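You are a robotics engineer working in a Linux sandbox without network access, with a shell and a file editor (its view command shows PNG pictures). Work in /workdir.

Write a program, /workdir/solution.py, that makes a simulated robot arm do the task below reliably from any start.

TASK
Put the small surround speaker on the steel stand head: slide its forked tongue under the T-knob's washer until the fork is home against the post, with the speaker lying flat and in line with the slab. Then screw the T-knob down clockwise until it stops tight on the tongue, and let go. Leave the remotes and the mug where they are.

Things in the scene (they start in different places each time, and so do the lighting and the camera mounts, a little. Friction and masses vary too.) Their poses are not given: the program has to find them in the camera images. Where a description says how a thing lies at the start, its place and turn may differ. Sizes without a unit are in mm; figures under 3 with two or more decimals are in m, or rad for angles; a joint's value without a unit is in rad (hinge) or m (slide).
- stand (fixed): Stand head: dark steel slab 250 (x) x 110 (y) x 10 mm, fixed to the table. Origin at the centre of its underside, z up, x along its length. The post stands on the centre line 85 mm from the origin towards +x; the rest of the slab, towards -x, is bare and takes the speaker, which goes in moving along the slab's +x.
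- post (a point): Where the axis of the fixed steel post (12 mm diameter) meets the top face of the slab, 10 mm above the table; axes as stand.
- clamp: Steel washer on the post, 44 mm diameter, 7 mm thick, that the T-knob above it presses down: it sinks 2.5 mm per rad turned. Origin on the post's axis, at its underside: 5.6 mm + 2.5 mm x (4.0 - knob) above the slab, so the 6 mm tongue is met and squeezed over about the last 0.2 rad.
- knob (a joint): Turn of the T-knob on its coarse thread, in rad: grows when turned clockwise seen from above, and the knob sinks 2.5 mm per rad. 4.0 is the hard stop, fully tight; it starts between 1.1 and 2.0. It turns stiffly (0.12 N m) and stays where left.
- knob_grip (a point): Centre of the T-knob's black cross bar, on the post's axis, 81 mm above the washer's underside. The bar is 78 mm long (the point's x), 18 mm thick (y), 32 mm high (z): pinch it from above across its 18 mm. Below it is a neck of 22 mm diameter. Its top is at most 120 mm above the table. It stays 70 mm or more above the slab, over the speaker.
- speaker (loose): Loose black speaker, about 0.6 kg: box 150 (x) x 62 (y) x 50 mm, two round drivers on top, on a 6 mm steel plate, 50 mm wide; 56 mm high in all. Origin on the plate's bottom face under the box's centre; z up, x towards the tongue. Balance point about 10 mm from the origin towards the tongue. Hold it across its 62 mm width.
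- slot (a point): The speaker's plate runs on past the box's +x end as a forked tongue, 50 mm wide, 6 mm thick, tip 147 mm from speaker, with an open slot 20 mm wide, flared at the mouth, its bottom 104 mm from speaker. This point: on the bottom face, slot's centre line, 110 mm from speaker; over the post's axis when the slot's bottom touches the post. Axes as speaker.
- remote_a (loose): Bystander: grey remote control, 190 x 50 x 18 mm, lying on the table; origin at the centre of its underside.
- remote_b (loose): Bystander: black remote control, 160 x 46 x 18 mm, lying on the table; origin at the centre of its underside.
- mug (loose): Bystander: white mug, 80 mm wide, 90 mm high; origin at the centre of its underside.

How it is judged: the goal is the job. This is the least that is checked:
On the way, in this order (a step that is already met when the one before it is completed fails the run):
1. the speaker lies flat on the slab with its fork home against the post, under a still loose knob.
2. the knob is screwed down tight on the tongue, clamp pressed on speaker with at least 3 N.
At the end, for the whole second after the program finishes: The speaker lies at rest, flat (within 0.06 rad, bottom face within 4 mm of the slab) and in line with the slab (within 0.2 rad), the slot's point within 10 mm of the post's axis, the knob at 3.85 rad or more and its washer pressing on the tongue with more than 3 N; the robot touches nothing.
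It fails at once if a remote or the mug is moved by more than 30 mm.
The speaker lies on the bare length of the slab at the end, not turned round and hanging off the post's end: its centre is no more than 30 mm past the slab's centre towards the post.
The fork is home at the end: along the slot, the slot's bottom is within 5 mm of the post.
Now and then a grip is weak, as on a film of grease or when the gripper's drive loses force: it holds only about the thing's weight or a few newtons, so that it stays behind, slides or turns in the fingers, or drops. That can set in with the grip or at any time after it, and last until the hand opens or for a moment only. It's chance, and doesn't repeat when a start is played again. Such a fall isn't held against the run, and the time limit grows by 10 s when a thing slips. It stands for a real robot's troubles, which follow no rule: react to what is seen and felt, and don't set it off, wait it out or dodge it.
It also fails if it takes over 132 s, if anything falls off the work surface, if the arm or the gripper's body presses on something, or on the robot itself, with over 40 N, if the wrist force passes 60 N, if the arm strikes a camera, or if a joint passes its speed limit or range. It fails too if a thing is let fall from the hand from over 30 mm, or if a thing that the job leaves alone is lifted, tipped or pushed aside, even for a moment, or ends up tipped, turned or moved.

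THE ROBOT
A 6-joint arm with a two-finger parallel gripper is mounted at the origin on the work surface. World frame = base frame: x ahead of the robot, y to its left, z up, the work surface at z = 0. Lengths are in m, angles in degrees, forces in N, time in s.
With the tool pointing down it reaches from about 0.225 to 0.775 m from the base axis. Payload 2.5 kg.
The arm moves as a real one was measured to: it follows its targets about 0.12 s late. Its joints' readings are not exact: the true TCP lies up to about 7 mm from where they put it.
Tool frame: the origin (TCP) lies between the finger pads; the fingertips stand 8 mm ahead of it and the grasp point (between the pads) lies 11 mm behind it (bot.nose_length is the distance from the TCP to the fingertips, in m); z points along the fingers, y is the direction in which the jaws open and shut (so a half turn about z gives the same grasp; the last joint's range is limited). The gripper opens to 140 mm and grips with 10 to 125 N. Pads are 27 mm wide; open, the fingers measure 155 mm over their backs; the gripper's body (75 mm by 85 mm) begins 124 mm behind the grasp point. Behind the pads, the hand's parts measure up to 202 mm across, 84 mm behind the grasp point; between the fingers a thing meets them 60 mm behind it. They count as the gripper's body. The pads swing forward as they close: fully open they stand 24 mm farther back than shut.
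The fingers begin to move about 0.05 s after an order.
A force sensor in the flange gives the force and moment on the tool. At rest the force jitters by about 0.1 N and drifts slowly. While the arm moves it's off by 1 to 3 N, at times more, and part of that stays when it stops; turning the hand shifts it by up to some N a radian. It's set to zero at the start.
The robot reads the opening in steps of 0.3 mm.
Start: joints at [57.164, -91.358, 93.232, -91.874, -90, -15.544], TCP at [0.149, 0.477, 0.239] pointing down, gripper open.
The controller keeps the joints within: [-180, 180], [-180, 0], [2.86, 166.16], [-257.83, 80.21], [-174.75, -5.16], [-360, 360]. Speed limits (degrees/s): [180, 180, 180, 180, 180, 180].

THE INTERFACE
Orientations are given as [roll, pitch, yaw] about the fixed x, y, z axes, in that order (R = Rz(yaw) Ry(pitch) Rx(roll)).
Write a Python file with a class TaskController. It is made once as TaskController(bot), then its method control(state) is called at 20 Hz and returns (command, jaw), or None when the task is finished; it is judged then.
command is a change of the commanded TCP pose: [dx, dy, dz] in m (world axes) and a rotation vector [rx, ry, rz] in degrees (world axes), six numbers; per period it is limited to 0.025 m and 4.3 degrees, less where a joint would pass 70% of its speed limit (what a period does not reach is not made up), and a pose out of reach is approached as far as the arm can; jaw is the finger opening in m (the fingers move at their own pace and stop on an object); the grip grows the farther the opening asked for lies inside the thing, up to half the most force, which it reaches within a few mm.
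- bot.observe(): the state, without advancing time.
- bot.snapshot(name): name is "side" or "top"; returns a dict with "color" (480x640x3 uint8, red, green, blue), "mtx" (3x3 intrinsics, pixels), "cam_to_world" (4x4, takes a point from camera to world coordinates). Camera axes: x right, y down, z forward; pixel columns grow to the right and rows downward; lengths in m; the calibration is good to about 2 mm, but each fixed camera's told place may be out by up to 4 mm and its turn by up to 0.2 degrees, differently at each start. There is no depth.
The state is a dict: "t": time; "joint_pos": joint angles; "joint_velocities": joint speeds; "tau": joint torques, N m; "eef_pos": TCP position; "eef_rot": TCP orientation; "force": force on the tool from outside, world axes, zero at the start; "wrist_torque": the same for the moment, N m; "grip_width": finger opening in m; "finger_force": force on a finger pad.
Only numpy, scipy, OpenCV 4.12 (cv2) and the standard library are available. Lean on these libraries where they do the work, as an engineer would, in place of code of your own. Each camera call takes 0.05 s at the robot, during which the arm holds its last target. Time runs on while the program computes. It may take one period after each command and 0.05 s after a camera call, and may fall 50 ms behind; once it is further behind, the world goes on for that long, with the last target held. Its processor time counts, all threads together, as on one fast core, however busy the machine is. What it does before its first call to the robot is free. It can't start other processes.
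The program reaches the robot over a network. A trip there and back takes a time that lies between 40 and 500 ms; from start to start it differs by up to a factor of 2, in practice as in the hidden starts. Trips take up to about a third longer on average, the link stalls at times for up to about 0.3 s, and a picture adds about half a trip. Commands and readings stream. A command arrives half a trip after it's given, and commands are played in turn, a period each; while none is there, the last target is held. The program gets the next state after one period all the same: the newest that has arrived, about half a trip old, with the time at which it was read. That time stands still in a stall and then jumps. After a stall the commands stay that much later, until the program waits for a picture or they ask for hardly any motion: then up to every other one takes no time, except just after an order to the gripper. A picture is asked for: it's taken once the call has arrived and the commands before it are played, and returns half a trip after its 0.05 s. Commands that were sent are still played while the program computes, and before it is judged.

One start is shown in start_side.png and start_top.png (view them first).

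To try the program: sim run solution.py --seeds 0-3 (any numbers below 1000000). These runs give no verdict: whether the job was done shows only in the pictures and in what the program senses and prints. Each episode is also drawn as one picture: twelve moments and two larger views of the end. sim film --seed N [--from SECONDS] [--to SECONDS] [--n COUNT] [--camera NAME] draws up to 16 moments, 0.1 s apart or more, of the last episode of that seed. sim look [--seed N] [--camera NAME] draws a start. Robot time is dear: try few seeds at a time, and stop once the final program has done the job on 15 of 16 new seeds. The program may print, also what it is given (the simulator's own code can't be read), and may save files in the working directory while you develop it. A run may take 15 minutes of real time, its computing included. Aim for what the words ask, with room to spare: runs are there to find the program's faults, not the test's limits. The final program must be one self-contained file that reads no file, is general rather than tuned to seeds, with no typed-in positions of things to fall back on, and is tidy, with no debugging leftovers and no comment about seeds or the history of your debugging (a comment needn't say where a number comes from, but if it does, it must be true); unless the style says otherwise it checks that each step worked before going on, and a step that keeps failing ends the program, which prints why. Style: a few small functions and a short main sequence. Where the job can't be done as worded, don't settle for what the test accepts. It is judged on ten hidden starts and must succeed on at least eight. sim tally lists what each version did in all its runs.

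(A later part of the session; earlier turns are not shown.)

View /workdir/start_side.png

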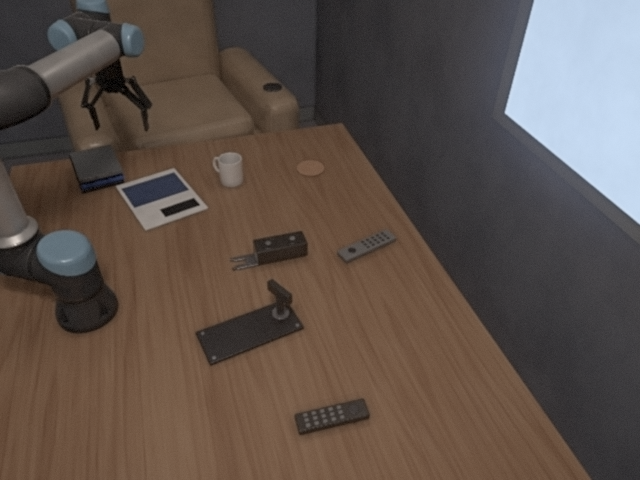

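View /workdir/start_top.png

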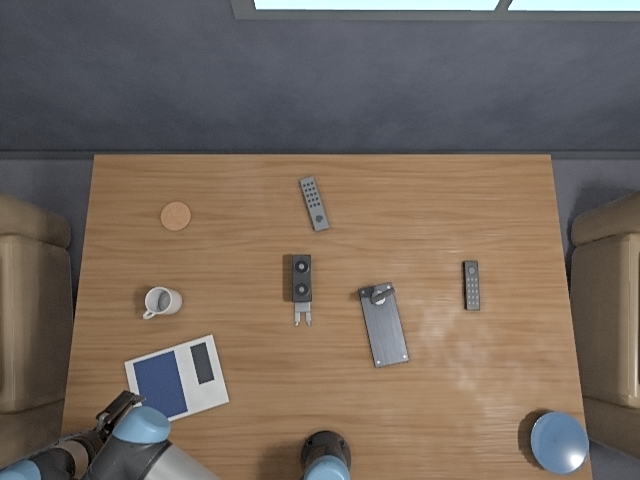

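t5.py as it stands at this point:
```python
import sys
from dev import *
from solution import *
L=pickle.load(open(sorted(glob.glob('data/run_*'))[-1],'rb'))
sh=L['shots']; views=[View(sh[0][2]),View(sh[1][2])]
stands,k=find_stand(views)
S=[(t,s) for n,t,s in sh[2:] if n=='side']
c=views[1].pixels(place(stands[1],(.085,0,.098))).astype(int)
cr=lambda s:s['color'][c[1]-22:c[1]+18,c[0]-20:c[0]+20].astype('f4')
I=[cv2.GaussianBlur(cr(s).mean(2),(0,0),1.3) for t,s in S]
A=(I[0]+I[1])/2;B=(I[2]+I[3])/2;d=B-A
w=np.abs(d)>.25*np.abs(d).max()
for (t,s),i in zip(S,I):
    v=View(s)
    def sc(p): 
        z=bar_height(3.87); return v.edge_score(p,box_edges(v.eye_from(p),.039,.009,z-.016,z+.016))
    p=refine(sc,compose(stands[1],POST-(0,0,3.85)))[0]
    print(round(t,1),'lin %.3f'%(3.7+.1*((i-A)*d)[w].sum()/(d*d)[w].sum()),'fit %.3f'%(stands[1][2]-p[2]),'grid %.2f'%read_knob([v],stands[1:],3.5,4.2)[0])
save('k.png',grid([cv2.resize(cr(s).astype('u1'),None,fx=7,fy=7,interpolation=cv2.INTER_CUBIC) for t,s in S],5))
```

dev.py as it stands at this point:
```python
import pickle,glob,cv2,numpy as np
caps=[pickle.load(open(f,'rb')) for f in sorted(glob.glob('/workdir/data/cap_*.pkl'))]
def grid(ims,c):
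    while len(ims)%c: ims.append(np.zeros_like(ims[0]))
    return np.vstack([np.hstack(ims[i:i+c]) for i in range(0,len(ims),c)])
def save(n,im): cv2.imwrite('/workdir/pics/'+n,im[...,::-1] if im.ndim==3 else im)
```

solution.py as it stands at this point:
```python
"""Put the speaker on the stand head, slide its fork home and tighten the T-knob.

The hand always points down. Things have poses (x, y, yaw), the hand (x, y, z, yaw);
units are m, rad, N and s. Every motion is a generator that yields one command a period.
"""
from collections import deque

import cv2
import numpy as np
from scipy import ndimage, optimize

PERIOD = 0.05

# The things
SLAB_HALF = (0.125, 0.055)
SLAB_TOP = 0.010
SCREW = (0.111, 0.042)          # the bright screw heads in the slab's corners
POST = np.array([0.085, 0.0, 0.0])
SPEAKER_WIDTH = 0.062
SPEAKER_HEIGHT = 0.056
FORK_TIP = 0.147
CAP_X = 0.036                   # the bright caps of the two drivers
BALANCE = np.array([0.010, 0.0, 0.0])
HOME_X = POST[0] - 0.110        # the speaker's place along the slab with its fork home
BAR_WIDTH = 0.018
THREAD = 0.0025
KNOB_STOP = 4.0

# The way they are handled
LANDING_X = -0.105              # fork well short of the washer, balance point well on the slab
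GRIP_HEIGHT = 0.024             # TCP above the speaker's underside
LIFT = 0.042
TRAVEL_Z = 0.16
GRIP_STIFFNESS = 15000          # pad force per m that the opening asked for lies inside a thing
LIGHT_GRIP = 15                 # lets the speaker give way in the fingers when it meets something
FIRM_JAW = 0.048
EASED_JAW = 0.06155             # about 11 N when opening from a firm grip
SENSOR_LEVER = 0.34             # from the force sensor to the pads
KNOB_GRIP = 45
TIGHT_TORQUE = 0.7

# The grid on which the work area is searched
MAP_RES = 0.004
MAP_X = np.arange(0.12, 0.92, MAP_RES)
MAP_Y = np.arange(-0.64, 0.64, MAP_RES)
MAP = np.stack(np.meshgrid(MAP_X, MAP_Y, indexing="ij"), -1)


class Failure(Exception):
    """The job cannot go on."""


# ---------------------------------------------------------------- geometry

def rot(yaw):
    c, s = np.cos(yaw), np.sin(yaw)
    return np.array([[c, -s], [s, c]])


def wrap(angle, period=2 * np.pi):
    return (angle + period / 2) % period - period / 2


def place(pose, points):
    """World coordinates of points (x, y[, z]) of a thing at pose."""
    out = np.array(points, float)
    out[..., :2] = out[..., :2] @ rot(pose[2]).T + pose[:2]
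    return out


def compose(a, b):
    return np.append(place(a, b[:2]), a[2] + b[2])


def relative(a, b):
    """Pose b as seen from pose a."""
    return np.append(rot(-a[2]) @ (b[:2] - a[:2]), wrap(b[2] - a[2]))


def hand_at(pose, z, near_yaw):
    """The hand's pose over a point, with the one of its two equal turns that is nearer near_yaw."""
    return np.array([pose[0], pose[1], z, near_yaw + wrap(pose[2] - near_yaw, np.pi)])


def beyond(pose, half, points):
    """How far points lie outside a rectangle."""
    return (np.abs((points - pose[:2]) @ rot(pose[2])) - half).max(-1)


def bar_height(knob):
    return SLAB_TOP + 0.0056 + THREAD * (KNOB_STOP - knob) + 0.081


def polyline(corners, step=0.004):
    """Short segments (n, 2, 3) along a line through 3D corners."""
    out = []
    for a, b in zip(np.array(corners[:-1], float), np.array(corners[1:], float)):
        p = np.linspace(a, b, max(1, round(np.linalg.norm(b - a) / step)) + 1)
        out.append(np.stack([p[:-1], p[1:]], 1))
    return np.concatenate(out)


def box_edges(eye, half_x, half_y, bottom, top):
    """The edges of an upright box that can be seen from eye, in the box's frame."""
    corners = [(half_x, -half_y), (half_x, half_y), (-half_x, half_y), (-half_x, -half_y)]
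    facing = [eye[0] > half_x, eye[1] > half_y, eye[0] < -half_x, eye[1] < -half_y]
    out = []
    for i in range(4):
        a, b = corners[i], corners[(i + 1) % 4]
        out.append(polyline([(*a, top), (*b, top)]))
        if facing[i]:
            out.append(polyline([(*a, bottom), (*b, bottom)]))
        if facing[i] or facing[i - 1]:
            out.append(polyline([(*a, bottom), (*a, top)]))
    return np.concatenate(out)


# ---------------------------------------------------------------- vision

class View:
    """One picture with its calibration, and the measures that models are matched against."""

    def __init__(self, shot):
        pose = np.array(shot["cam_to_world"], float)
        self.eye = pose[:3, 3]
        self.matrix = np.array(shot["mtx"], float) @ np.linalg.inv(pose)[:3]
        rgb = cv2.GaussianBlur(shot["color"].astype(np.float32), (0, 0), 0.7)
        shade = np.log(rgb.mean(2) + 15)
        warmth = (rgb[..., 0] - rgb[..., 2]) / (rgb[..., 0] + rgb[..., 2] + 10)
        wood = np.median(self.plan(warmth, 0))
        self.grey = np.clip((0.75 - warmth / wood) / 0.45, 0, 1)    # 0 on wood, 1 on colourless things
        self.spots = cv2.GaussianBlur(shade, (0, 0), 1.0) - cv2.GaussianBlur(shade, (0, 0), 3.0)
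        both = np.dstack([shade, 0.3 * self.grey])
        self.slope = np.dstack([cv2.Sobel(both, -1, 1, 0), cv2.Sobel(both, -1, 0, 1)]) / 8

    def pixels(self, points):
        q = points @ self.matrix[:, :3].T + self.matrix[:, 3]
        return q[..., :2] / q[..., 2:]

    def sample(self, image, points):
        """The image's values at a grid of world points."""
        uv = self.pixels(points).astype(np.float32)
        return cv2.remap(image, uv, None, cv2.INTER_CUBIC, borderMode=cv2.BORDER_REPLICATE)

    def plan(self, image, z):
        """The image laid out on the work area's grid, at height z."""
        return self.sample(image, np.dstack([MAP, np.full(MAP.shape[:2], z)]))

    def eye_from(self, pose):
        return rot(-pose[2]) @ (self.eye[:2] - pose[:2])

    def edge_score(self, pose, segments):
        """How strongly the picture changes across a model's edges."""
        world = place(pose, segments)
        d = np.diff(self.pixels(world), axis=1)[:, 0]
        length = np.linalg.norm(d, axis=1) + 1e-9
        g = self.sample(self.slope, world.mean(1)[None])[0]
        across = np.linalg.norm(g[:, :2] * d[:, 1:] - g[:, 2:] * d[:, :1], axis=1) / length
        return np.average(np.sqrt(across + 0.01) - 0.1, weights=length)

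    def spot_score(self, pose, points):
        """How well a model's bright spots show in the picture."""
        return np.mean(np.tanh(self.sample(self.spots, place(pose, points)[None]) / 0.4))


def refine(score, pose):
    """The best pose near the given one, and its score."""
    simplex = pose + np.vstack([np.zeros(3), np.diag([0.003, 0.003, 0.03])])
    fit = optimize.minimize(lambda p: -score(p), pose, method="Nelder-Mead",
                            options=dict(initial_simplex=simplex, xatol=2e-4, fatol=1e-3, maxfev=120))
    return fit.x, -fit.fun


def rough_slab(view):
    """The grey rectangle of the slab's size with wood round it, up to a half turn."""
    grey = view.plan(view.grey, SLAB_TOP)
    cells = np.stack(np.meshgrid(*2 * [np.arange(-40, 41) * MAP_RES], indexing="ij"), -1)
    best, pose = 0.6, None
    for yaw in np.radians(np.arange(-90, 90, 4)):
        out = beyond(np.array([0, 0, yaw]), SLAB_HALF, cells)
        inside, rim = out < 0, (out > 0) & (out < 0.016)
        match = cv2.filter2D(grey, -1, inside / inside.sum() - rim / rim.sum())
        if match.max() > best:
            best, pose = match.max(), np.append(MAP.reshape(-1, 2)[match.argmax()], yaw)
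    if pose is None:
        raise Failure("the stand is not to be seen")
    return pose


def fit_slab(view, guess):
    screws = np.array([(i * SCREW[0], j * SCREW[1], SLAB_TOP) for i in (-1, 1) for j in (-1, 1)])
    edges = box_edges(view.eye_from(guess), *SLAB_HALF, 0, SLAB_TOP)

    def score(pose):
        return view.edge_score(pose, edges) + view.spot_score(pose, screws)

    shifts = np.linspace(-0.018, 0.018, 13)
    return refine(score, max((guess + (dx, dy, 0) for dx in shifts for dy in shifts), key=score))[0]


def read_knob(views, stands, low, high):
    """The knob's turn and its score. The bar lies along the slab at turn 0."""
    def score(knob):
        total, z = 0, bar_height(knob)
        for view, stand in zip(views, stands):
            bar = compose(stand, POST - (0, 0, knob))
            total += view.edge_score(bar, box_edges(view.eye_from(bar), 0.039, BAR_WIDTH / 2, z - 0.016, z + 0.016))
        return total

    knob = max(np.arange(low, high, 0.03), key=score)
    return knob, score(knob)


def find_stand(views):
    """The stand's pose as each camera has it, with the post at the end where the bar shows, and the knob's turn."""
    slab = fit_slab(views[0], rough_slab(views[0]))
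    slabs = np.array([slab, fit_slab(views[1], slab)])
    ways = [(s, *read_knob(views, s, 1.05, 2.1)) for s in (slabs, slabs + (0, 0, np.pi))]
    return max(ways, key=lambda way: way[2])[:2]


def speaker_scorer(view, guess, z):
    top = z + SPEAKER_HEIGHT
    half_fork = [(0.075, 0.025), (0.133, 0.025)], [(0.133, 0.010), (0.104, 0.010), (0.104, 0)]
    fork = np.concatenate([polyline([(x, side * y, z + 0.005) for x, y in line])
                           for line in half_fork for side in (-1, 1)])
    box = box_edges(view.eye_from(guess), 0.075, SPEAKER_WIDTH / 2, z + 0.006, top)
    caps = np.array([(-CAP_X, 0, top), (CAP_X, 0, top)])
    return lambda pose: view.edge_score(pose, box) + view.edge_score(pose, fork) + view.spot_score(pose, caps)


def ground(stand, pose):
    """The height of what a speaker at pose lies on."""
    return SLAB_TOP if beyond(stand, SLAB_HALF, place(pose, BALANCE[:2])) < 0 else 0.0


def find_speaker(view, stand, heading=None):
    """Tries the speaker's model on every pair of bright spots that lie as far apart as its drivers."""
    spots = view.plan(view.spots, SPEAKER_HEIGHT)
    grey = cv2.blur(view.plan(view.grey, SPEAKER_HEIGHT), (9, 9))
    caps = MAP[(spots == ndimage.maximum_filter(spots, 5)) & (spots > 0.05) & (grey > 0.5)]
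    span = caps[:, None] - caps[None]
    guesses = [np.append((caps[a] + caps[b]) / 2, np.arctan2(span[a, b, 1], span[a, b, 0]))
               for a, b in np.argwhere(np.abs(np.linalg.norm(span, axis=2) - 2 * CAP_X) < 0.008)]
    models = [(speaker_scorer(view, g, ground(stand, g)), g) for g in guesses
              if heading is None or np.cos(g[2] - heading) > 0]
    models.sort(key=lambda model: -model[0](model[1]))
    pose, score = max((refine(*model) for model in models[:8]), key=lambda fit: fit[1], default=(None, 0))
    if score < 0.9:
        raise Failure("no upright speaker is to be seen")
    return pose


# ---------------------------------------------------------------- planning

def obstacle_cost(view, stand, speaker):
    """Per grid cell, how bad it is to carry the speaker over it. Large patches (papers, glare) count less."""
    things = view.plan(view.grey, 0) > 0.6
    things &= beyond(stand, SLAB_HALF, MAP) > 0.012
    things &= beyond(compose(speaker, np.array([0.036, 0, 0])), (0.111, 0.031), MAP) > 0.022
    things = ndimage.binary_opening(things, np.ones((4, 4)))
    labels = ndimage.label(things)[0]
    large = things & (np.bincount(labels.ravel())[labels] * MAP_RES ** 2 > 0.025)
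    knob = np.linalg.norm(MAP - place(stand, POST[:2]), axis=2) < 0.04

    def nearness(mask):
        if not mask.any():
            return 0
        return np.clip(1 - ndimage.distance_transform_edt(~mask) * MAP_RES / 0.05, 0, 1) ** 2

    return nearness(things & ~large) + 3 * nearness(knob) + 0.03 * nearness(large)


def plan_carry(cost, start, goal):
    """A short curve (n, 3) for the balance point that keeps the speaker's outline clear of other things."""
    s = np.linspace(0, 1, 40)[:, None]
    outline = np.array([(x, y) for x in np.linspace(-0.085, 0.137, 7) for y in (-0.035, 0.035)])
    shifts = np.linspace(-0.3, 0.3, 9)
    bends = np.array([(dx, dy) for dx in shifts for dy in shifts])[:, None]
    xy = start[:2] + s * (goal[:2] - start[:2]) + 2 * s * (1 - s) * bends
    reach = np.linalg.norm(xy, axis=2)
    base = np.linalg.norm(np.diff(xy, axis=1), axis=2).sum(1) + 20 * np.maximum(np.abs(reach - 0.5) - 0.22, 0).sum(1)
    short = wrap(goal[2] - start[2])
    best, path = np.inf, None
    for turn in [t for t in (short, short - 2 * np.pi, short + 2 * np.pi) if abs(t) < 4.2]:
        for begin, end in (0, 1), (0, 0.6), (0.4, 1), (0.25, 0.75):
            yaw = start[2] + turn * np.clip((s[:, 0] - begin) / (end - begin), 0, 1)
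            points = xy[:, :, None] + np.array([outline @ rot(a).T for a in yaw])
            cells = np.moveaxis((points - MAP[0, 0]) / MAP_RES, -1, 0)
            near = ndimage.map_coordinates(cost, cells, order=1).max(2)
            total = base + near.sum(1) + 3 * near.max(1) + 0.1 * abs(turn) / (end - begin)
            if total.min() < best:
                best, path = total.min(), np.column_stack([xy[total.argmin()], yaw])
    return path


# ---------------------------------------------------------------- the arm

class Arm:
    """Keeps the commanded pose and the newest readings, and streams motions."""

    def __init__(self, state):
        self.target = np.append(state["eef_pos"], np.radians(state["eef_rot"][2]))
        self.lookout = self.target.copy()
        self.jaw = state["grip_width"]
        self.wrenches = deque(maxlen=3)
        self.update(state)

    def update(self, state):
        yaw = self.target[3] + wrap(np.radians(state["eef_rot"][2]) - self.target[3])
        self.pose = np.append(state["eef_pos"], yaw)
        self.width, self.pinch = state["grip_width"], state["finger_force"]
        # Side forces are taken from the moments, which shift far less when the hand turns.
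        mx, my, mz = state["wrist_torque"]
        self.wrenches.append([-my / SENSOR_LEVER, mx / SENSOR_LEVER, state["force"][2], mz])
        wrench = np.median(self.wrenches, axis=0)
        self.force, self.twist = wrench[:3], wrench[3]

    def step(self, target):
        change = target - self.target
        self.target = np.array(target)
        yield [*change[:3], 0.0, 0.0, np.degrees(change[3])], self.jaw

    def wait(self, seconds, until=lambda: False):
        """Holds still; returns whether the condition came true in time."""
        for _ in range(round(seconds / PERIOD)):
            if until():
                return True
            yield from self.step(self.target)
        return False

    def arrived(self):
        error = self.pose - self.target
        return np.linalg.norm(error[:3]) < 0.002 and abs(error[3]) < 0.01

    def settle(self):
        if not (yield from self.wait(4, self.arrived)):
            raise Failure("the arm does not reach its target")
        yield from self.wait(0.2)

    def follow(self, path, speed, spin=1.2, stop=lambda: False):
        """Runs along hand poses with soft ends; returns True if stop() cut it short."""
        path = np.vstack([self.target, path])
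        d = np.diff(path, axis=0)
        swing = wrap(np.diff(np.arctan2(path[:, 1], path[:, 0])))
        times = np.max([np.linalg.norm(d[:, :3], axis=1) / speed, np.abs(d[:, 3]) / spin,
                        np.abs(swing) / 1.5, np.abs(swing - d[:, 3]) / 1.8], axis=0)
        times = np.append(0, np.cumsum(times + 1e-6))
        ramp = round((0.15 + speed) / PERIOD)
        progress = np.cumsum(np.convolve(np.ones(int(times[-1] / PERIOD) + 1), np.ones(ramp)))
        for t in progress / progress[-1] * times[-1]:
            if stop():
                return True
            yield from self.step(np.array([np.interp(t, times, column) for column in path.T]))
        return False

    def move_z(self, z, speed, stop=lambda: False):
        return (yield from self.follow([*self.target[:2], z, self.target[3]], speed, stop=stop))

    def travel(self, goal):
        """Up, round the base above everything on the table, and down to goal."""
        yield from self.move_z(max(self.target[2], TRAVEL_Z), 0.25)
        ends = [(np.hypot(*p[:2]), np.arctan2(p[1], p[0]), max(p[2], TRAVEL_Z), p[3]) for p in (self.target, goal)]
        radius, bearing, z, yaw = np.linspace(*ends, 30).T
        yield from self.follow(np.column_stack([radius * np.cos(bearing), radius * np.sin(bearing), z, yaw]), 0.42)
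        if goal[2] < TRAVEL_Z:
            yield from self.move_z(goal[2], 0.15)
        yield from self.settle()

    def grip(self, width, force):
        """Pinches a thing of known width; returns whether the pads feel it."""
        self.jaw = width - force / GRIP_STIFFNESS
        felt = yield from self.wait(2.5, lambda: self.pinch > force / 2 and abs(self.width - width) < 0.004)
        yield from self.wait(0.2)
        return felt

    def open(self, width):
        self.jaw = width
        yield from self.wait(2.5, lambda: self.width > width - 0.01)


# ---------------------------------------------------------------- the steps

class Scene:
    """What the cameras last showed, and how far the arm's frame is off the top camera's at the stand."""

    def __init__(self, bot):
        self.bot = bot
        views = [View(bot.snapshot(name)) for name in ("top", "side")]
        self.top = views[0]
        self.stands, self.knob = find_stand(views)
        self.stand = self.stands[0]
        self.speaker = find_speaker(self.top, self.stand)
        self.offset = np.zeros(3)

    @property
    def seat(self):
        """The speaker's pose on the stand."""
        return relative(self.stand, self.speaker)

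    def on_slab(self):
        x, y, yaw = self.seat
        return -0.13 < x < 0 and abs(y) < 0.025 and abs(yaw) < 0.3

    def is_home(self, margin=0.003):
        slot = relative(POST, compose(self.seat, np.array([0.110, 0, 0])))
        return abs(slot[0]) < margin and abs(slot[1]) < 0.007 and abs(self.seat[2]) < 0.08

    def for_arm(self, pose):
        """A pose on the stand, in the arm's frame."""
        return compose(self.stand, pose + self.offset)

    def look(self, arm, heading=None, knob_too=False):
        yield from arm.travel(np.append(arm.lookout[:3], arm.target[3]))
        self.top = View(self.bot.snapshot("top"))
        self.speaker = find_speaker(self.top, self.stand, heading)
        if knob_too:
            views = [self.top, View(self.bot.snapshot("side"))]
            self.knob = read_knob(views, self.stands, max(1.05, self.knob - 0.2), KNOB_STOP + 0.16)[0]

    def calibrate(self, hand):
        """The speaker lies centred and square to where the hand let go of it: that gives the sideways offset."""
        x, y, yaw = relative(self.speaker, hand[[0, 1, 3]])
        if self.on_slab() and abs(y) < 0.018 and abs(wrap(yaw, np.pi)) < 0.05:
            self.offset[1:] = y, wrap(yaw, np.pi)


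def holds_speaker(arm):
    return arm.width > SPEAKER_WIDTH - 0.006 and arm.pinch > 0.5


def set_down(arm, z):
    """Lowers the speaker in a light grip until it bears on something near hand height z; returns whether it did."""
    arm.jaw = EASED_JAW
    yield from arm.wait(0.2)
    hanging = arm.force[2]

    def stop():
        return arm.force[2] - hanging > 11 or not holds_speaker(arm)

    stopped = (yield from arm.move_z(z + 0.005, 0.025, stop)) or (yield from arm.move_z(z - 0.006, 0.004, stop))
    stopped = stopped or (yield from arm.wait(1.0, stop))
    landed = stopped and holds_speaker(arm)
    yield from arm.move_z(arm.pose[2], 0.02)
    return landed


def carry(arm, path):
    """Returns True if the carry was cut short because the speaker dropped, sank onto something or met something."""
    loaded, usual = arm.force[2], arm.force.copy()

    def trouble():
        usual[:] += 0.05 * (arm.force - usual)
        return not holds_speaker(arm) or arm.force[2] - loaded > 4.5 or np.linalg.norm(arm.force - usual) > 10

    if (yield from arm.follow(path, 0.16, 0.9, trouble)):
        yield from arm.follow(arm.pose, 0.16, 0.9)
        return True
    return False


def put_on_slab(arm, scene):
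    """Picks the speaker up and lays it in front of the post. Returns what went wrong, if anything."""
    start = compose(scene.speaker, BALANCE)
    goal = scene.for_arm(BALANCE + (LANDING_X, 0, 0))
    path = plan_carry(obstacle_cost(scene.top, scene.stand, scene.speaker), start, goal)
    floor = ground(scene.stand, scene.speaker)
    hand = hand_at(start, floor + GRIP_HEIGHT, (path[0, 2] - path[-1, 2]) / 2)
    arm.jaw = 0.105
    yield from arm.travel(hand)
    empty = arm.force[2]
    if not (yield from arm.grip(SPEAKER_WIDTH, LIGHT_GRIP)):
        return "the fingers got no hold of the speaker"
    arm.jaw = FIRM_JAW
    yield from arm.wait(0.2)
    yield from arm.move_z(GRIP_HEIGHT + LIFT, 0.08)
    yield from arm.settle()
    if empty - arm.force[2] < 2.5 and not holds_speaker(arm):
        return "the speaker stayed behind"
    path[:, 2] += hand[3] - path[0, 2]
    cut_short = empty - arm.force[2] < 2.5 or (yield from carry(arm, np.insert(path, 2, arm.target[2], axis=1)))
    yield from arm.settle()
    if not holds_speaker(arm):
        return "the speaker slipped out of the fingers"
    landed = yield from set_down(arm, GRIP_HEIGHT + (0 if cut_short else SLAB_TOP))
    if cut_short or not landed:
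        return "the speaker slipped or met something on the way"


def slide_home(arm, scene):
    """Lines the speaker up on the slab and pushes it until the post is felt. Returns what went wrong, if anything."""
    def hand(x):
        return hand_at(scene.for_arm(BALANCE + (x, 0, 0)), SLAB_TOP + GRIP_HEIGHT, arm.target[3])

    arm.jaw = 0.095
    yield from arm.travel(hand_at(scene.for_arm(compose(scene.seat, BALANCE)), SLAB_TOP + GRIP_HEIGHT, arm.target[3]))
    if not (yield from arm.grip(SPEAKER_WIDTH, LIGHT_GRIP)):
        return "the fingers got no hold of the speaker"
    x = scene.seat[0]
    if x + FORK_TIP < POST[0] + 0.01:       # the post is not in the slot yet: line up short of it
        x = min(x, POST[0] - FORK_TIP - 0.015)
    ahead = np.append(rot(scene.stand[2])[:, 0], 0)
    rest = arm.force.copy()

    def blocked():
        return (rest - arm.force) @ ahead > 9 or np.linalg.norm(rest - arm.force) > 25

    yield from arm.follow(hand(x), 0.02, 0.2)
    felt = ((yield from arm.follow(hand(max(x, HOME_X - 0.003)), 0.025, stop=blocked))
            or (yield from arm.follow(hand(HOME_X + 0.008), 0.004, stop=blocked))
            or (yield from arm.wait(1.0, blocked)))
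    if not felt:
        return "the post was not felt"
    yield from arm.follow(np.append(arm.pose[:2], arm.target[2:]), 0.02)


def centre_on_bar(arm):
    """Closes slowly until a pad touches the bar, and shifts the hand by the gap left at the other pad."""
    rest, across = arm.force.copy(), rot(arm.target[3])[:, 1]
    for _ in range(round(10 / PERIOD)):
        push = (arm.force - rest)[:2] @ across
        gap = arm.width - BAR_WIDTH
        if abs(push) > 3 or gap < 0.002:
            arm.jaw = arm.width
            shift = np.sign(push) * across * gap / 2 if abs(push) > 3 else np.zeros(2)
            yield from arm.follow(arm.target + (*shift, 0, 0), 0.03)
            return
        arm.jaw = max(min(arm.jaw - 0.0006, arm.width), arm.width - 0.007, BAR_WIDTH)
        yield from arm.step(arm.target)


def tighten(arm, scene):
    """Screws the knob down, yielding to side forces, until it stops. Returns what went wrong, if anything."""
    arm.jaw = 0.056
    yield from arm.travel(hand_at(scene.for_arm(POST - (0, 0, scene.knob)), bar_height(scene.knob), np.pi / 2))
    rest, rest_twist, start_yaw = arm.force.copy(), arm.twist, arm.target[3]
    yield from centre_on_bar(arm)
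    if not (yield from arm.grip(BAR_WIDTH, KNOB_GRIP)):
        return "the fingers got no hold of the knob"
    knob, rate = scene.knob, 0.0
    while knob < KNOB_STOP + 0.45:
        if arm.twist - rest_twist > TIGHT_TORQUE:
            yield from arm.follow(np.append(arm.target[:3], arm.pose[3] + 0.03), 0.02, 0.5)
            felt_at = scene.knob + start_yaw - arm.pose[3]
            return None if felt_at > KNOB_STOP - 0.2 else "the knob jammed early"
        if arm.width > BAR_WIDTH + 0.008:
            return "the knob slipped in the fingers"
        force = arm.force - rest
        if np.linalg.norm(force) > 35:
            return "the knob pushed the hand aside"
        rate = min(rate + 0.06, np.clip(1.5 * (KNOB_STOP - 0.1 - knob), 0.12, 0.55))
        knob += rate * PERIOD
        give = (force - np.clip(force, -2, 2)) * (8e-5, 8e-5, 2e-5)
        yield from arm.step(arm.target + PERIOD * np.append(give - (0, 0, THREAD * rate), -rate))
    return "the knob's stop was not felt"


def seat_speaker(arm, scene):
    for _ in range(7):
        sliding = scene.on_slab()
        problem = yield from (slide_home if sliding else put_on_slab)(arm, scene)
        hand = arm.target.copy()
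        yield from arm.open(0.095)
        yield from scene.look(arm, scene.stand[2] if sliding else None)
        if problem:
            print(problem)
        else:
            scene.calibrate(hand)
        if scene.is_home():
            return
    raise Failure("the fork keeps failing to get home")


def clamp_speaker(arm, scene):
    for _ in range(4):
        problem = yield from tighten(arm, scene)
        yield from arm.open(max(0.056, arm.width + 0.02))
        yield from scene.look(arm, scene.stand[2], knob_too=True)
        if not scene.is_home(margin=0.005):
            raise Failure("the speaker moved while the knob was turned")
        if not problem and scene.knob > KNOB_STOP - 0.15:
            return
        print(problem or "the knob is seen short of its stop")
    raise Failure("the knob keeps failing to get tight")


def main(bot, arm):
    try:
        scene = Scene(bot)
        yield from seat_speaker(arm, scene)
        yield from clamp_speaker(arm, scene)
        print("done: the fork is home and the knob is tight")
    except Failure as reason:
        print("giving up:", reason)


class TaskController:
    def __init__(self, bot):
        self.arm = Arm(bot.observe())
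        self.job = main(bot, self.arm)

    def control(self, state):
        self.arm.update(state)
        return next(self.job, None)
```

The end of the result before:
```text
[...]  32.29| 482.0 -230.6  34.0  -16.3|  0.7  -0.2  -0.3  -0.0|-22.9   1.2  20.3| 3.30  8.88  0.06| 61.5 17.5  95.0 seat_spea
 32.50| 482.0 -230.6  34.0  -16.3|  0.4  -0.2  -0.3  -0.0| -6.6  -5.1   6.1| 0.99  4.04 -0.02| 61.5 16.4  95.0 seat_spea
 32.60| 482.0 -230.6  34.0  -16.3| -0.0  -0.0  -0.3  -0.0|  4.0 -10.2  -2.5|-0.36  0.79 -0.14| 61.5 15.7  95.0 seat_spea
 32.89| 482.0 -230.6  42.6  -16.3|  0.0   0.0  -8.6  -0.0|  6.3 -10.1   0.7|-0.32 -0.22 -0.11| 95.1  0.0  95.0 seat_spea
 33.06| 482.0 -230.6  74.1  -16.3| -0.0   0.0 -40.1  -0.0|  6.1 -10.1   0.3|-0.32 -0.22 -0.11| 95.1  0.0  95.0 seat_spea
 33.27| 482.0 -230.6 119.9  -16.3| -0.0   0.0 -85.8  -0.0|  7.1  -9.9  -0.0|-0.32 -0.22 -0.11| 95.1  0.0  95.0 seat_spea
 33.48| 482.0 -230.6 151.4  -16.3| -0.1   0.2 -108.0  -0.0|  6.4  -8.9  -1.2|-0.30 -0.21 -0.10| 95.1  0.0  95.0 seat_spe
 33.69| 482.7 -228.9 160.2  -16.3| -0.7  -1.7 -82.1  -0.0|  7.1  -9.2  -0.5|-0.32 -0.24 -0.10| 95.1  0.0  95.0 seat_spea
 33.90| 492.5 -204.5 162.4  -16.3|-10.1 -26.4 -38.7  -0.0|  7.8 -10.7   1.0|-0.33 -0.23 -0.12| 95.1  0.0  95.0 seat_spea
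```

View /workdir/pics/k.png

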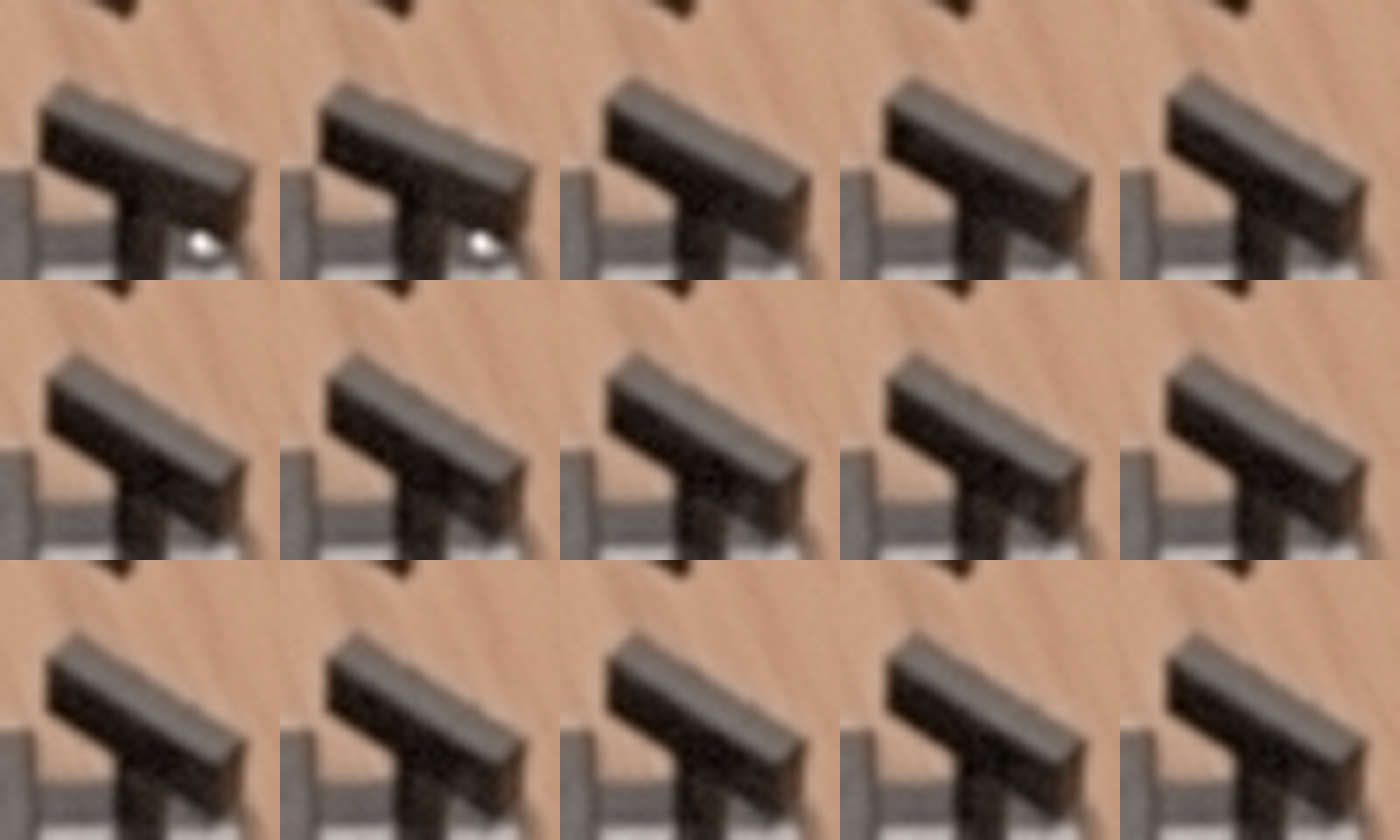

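```bash
cd /workdir; sed -i 's/^w=np.abs(d).*/w=np.abs(d)>.1*np.abs(d).max(); w[:7]=0; w[27:]=0/' t5.py; python3 t5.py | cut -c1-18
python3 - <<'E'
s=open('solution.py').read()
def rep(a,b):
    global s
    assert s.count(a)==1,a
    s=s.replace(a,b)
rep("LIGHT_GRIP = 15  ","LIGHT_GRIP = 11  ")
rep("KNOB_GRIP = 45\nTIGHT_TORQUE = 0.7","KNOB_GRIP = 60\nTIGHT_TORQUE = 1.3              # squeezes the tongue until the knob is at its stop")
rep("KNOB_STOP = 4.0\n","KNOB_SEATED = 3.84              # the washer meets the tongue\nKNOB_STOP = 4.0\n")
rep("""    landed = stopped and holds_speaker(arm)
    yield from arm.move_z(arm.pose[2], 0.02)
    return landed
""","""    return stopped and holds_speaker(arm)
""")
rep("""    if (yield from arm.follow(path, 0.16, 0.9, trouble)):
        yield from arm.follow(arm.pose, 0.16, 0.9)
        return True
    return False
""","""    cut_short = yield from arm.follow(path, 0.16, 0.9, trouble)
    if cut_short and holds_speaker(arm):
        yield from arm.follow(arm.pose, 0.16, 0.9)
    return cut_short
""")
rep("""        return "the post was not felt"
    yield from arm.follow(np.append(arm.pose[:2], arm.target[2:]), 0.02)
""","""        return "the post was not felt"
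""")
rep("@ ahead > 9 or","@ ahead > 8 or")
rep("hand(HOME_X + 0.008), 0.004","hand(HOME_X + 0.008), 0.003")
rep("margin=0.003","margin=0.0025")
rep("if abs(push) > 3 or gap < 0.002:","if abs(push) > 3 or gap < 0.002 or arm.pinch > 8:")
rep("""    arm.jaw = 0.056
    yield from arm.travel(hand_at(scene.for_arm(POST - (0, 0, scene.knob)), bar_height(scene.knob), np.pi / 2))
    rest, rest_twist, start_yaw = arm.force.copy(), arm.twist, arm.target[3]
""","""    knob = min(scene.knob, KNOB_SEATED)
    arm.jaw = 0.056
    yield from arm.travel(hand_at(scene.for_arm(POST - (0, 0, knob)), bar_height(knob), np.pi / 2))
    rest, rest_twist = arm.force.copy(), arm.twist
    zero_yaw = arm.target[3] + knob     # the pinch squares the bar to the hand, so the hand's yaw tells the turn
""")
rep("    knob, rate = scene.knob, 0.0\n","    rate = 0.0\n")
rep("""            felt_at = scene.knob + start_yaw - arm.pose[3]
            return None if felt_at > KNOB_STOP - 0.2 else "the knob jammed early"
""","""            return None if felt_at > KNOB_SEATED else "the knob jammed early"
""")
rep("""            yield from arm.follow(np.append(arm.target[:3], arm.pose[3] + 0.03), 0.02, 0.5)
""","""            felt_at = zero_yaw - arm.pose[3]
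            yield from arm.follow(np.append(arm.target[:3], arm.pose[3]), 0.02, 0.3)
""")
rep("np.clip(1.5 * (KNOB_STOP - 0.1 - knob), 0.12, 0.55)","np.clip(2 * (KNOB_STOP - 0.05 - knob), 0.1, 0.55)")
rep("""        if not problem and scene.knob > KNOB_STOP - 0.15:
""","""        if not problem and scene.knob > KNOB_SEATED - 0.15:     # the pictures tell the turn to about 0.1 rad
""")
open('solution.py','w').write(s)
E
cat solution.py logtail.py > dbg.py; sim run dbg.py --seeds 4-9 | grep -v drawn
```

```text
52.5 lin 3.701 fit
53.1 lin 3.699 fit
60.4 lin 3.800 fit
61.0 lin 3.800 fit
70.6 lin 3.864 fit
71.2 lin 3.864 fit
73.0 lin 3.863 fit
74.7 lin 3.864 fit
76.5 lin 3.864 fit
89.7 lin 3.864 fit
90.3 lin 3.863 fit
92.0 lin 3.864 fit
100.0 lin 3.864 fi
100.6 lin 3.864 fi
102.3 lin 3.864 fi
seed 4: ran (62.1 s, 1.21 s of it while the program computed)
  peaks (forces smoothed over 0.04 s; joint_speed as a share of its limit): {'wrist_N': 24.47, 'joint_speed': 0.45}
  printed:
    /workdir/data/run_1799219903.582.pkl
    t=21.2 seat [-106.9   -4.4   -8.7] offset [0. 0. 0.] knob 1.62 score 1.44
    t=38.1 seat [-25.8  -1.2  -6.3] offset [0.  4.5 8.7] knob 1.62 score 1.21
    t=60.7 seat [-23.9  -0.7   1.2] offset [ 0.   5.7 14.9] knob 4.00 score 1.19
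    done: the fork is home and the knob is tight
seed 5: ran (52.39 s, 1.18 s of it while the program computed)
  peaks (forces smoothed over 0.04 s; joint_speed as a share of its limit): {'wrist_N': 24.25, 'joint_speed': 0.55}
  printed:
    /workdir/data/run_1799219903.446.pkl
    t=19.3 seat [-104.6    1.4  -10. ] offset [0. 0. 0.] knob 1.95 score 1.52
    t=32.8 seat [-26.2  -1.1  -7.6] offset [ 0.  -1.3 10. ] knob 1.95 score 1.23
    t=51.0 seat [-26.1  -1.1  -4.5] offset [ 0.  -0.1 17.6] knob 4.06 score 1.27
    done: the fork is home and the knob is tight
seed 6: ran (63.43 s, 1.31 s of it while the program computed)
  peaks (forces smoothed over 0.04 s; joint_speed as a share of its limit): {'wrist_N': 28.11, 'joint_speed': 0.5}
  printed:
    /workdir/data/run_1799219903.532.pkl
    t=21.7 seat [-106.3   -6.7    4. ] offset [0. 0. 0.] knob 1.29 score 1.38
    t=38.9 seat [-25.7   0.5  -2.3] offset [ 0.   6.7 -4. ] knob 1.29 score 1.13
    t=61.9 seat [-25.2   0.4  -3.1] offset [ 0.   6.2 -1.7] knob 3.88 score 1.16
    done: the fork is home and the knob is tight
seed 7: ran (56.36 s, 1.14 s of it while the program computed)
  peaks (forces smoothed over 0.04 s; joint_speed as a share of its limit): {'wrist_N': 23.24, 'joint_speed': 0.54}
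  printed:
    /workdir/data/run_1799219903.513.pkl
    t=20.1 seat [-97.1  -3.   -5.2] offset [0. 0. 0.] knob 1.59 score 1.52
    t=34.3 seat [-26.3   0.2  -0.7] offset [0.  3.  5.2] knob 1.59 score 1.25
    t=54.8 seat [-26.3   0.3  -2.9] offset [0.  2.8 6. ] knob 3.88 score 1.33
    done: the fork is home and the knob is tight
seed 8: ran (64.38 s, 1.31 s of it while the program computed)
  peaks (forces smoothed over 0.04 s; joint_speed as a share of its limit): {'wrist_N': 27.39, 'joint_speed': 0.47}
  printed:
    /workdir/data/run_1799219940.652.pkl
    t=22.9 seat [-110.5   -6.6    4.3] offset [0. 0. 0.] knob 1.56 score 1.61
    t=40.0 seat [-26.2   0.    4.4] offset [ 0.   6.5 -4.3] knob 1.56 score 1.28
    t=62.8 seat [-26.3   0.    1.1] offset [ 0.   6.4 -8.7] knob 3.94 score 1.32
    done: the fork is home and the knob is tight
seed 9: ran (58.26 s, 1.14 s of it while the program computed)
  peaks (forces smoothed over 0.04 s; joint_speed as a share of its limit): {'wrist_N': 27.44, 'joint_speed': 0.44}
  printed:
    /workdir/data/run_1799219943.835.pkl
    t=21.6 seat [-95.    0.6 -22.8] offset [0. 0. 0.] knob 1.53 score 1.47
    t=35.3 seat [-25.8  -1.    1.4] offset [ 0.  -0.6 22.8] knob 1.53 score 1.23
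    t=56.8 seat [-25.9  -0.9  -0.9] offset [ 0.   0.4 21.4] knob 3.88 score 1.29
    done: the fork is home and the knob is tight
6 run
```

```bash
cd /workdir; cat > t6.py <<'E'
from dev import *
from solution import *
L=pickle.load(open(glob.glob('data/run_*756.736*')[0],'rb'))
sh=L['shots']; views=[View(sh[0][2]),View(sh[1][2])]
stands,k=find_stand(views); print(stands)
S=[(t,s) for n,t,s in sh[2:] if n=='side']; v=views[1]
for t,s in S:
    g=s['color'].astype('f4').mean(2)
    out=[]
    k=3.8
    for it in range(4):
        bar=compose(stands[1],POST-(0,0,k)); side=-np.sign(v.eye_from(bar)[1])
        xs=np.linspace(-.03,.03,40); ys=np.linspace(-.008,.010,37)
        X,Y=np.meshgrid(xs,ys,indexing='ij')
        uv=v.pixels(place(bar,np.dstack([X,side*(.009+Y),0*X+bar_height(k)+.016])))
        P=ndimage.map_coordinates(g,[uv[...,1],uv[...,0]],order=3)
        lo,hi=np.median(P[:,:4]),np.median(P[:,-6:]); m=(lo+hi)/2
        e=np.array([np.interp(m,np.maximum.accumulate(p),ys) for p in P])
        k-=side*np.polyfit(xs,e,1)[0]
    print(round(t,1),round(k,3))
E
python3 t6.py
```

```text
[[ 0.49610373 -0.23501359 -0.2924272 ]
 [ 0.48984727 -0.23650148 -0.2917391 ]]
52.5 3.72
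53.1 3.72
60.4 3.806
61.0 3.803
70.6 3.888
71.2 3.888
73.0 3.884
74.7 3.882
76.5 3.879
89.7 3.888
90.3 3.889
92.0 3.883
100.0 3.887
100.6 3.887
102.3 3.882
```

```bash
cd /workdir; cat > inj.py <<'E'

_T2=TaskController
_S0=Scene.__init__
_sc=[]
def _si(self,bot): _S0(self,bot); _sc.append(self)
Scene.__init__=_si
class TaskController(_T2):
    def __init__(s,bot):
        super().__init__(bot); s.n={}; s.left=0; s.done=set()
    def fire(s,tag,n,j):
        if tag not in s.done:
            s.done.add(tag); s.left=n; s.j=j; print('inject',tag,round(s._log['rows'][-1][0],1))
    def control(s,st):
        out=super().control(st)
        if out is None: return None
        w=s._log['where'][-1]
        for k in ('carry','slide_home/follow','tighten/step','set_down/move_z','put_on_slab/move_z'):
            if k in w: s.n[k]=s.n.get(k,0)+1
        N=lambda k:s.n.get(k,0)
        if MODE=='a':
            if N('carry')==40: s.fire('mid',10,.0623)
            if N('tighten/step')==50: s.fire('knob',999,.03)
        if MODE=='b' and 'carry' in w:
            if beyond(_sc[0].stand,SLAB_HALF,s.arm.target[:2])<0.012: s.fire('edge',8,.0623)
        if MODE=='c':
            if N('carry')==30: s.fire('brief',1,.0622)
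            if N('slide_home/follow')==50: s.fire('slide',999,.0623)
        if MODE=='d':
            if N('put_on_slab/move_z')==1: s.fire('behind',25,.0623)
            if N('set_down/move_z')==8: s.fire('down',999,.0623)
        if s.left>0:
            s.left-=1
            if '/open' in w: s.left=0
            else: return out[0],s.j
        return out
E
i=10; for m in a b c d; do (cat solution.py logtail.py; echo "MODE='$m'"; cat inj.py) > inj_$m.py; sim run inj_$m.py --seeds $i; i=$((i+1)); done
```

```text
seed 10: ran (98.81 s, 1.89 s of it while the program computed)
  peaks (forces smoothed over 0.04 s; joint_speed as a share of its limit): {'wrist_N': 24.92, 'joint_speed': 0.56}
  printed:
    /workdir/data/run_1799220035.401.pkl
    inject mid 9.8
    t=15.4 seat [-233.2  268.4 -427.9] offset [0. 0. 0.] knob 1.95 score 1.36
    the speaker slipped out of the fingers
    t=26.1 seat [-234.   267.6 -436.5] offset [0. 0. 0.] knob 1.95 score 1.35
    the speaker stayed behind
    t=44.5 seat [-107.7   -3.9    0.7] offset [0. 0. 0.] knob 1.95 score 1.40
    t=61.2 seat [-25.7  -0.2  -6.8] offset [ 0.   3.9 -0.7] knob 1.95 score 1.16
    inject knob 72.5
    t=78.9 seat [-25.2  -0.3   7.9] offset [0.  4.3 6.1] knob 3.13 score 1.12
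    the knob slipped in the fingers
    t=97.3 seat [-25.3  -0.5   5.6] offset [0.  4.3 6.1] knob 3.89 score 1.15
    done: the fork is home and the knob is tight
seed 10 drawn, picture: /workdir/pics/film_24_10.png
1 run
seed 11: ran (58.48 s, 0.99 s of it while the program computed)
  peaks (forces smoothed over 0.04 s; joint_speed as a share of its limit): {'wrist_N': 24.75, 'joint_speed': 0.46}
  printed:
    /workdir/data/run_1799220108.160.pkl
    inject edge 11.1
    t=19.0 seat [-129.3   -5.8    2.9] offset [0. 0. 0.] knob 1.65 score 1.43
    t=36.2 seat [-25.5   0.2  -6.4] offset [ 0.   5.7 -2.9] knob 1.65 score 1.15
    t=57.0 seat [-25.7   0.3  -1. ] offset [0.  5.6 3.5] knob 3.94 score 1.20
    done: the fork is home and the knob is tight
seed 11 drawn, picture: /workdir/pics/film_25_11.png
1 run
seed 12: ran (71.21 s, 1.31 s of it while the program computed)
  peaks (forces smoothed over 0.04 s; joint_speed as a share of its limit): {'wrist_N': 27.23, 'joint_speed': 0.54}
  printed:
    /workdir/data/run_1799220153.013.pkl
    inject brief 10.2
    t=20.3 seat [-101.4    1.   -11. ] offset [0. 0. 0.] knob 1.77 score 1.61
    inject slide 27.3
    t=37.7 seat [-49.  -1.  -5.] offset [ 0.  -0.9 11. ] knob 1.77 score 1.52
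    the post was not felt
    t=50.2 seat [-25.   -1.1  -6. ] offset [ 0.  -0.9 11. ] knob 1.77 score 1.36
    t=69.7 seat [-24.9  -1.1  -4.3] offset [ 0.   0.3 17. ] knob 3.91 score 1.38
    done: the fork is home and the knob is tight
seed 12 drawn, picture: /workdir/pics/film_26_12.png
1 run
seed 13: ran (66.53 s, 1.52 s of it while the program computed)
  peaks (forces smoothed over 0.04 s; joint_speed as a share of its limit): {'wrist_N': 24.28, 'joint_speed': 0.46}
  printed:
    /workdir/data/run_1799220200.533.pkl
    inject behind 6.8
    t=13.2 seat [  144.6  -260.1 -2596. ] offset [0. 0. 0.] knob 1.98 score 1.32
    the speaker stayed behind
    inject down 26.2
    t=30.7 seat [-97.9   1.8 -16.8] offset [0. 0. 0.] knob 1.98 score 1.41
    the speaker slipped or met something on the way
    t=44.3 seat [-26.    1.2 -14.1] offset [0. 0. 0.] knob 1.98 score 1.18
    t=65.1 seat [-26.3   1.1  -4.8] offset [ 0.  -1.  14.1] knob 3.88 score 1.22
    done: the fork is home and the knob is tight
seed 13 drawn, picture: /workdir/pics/film_27_13.png
1 run
```

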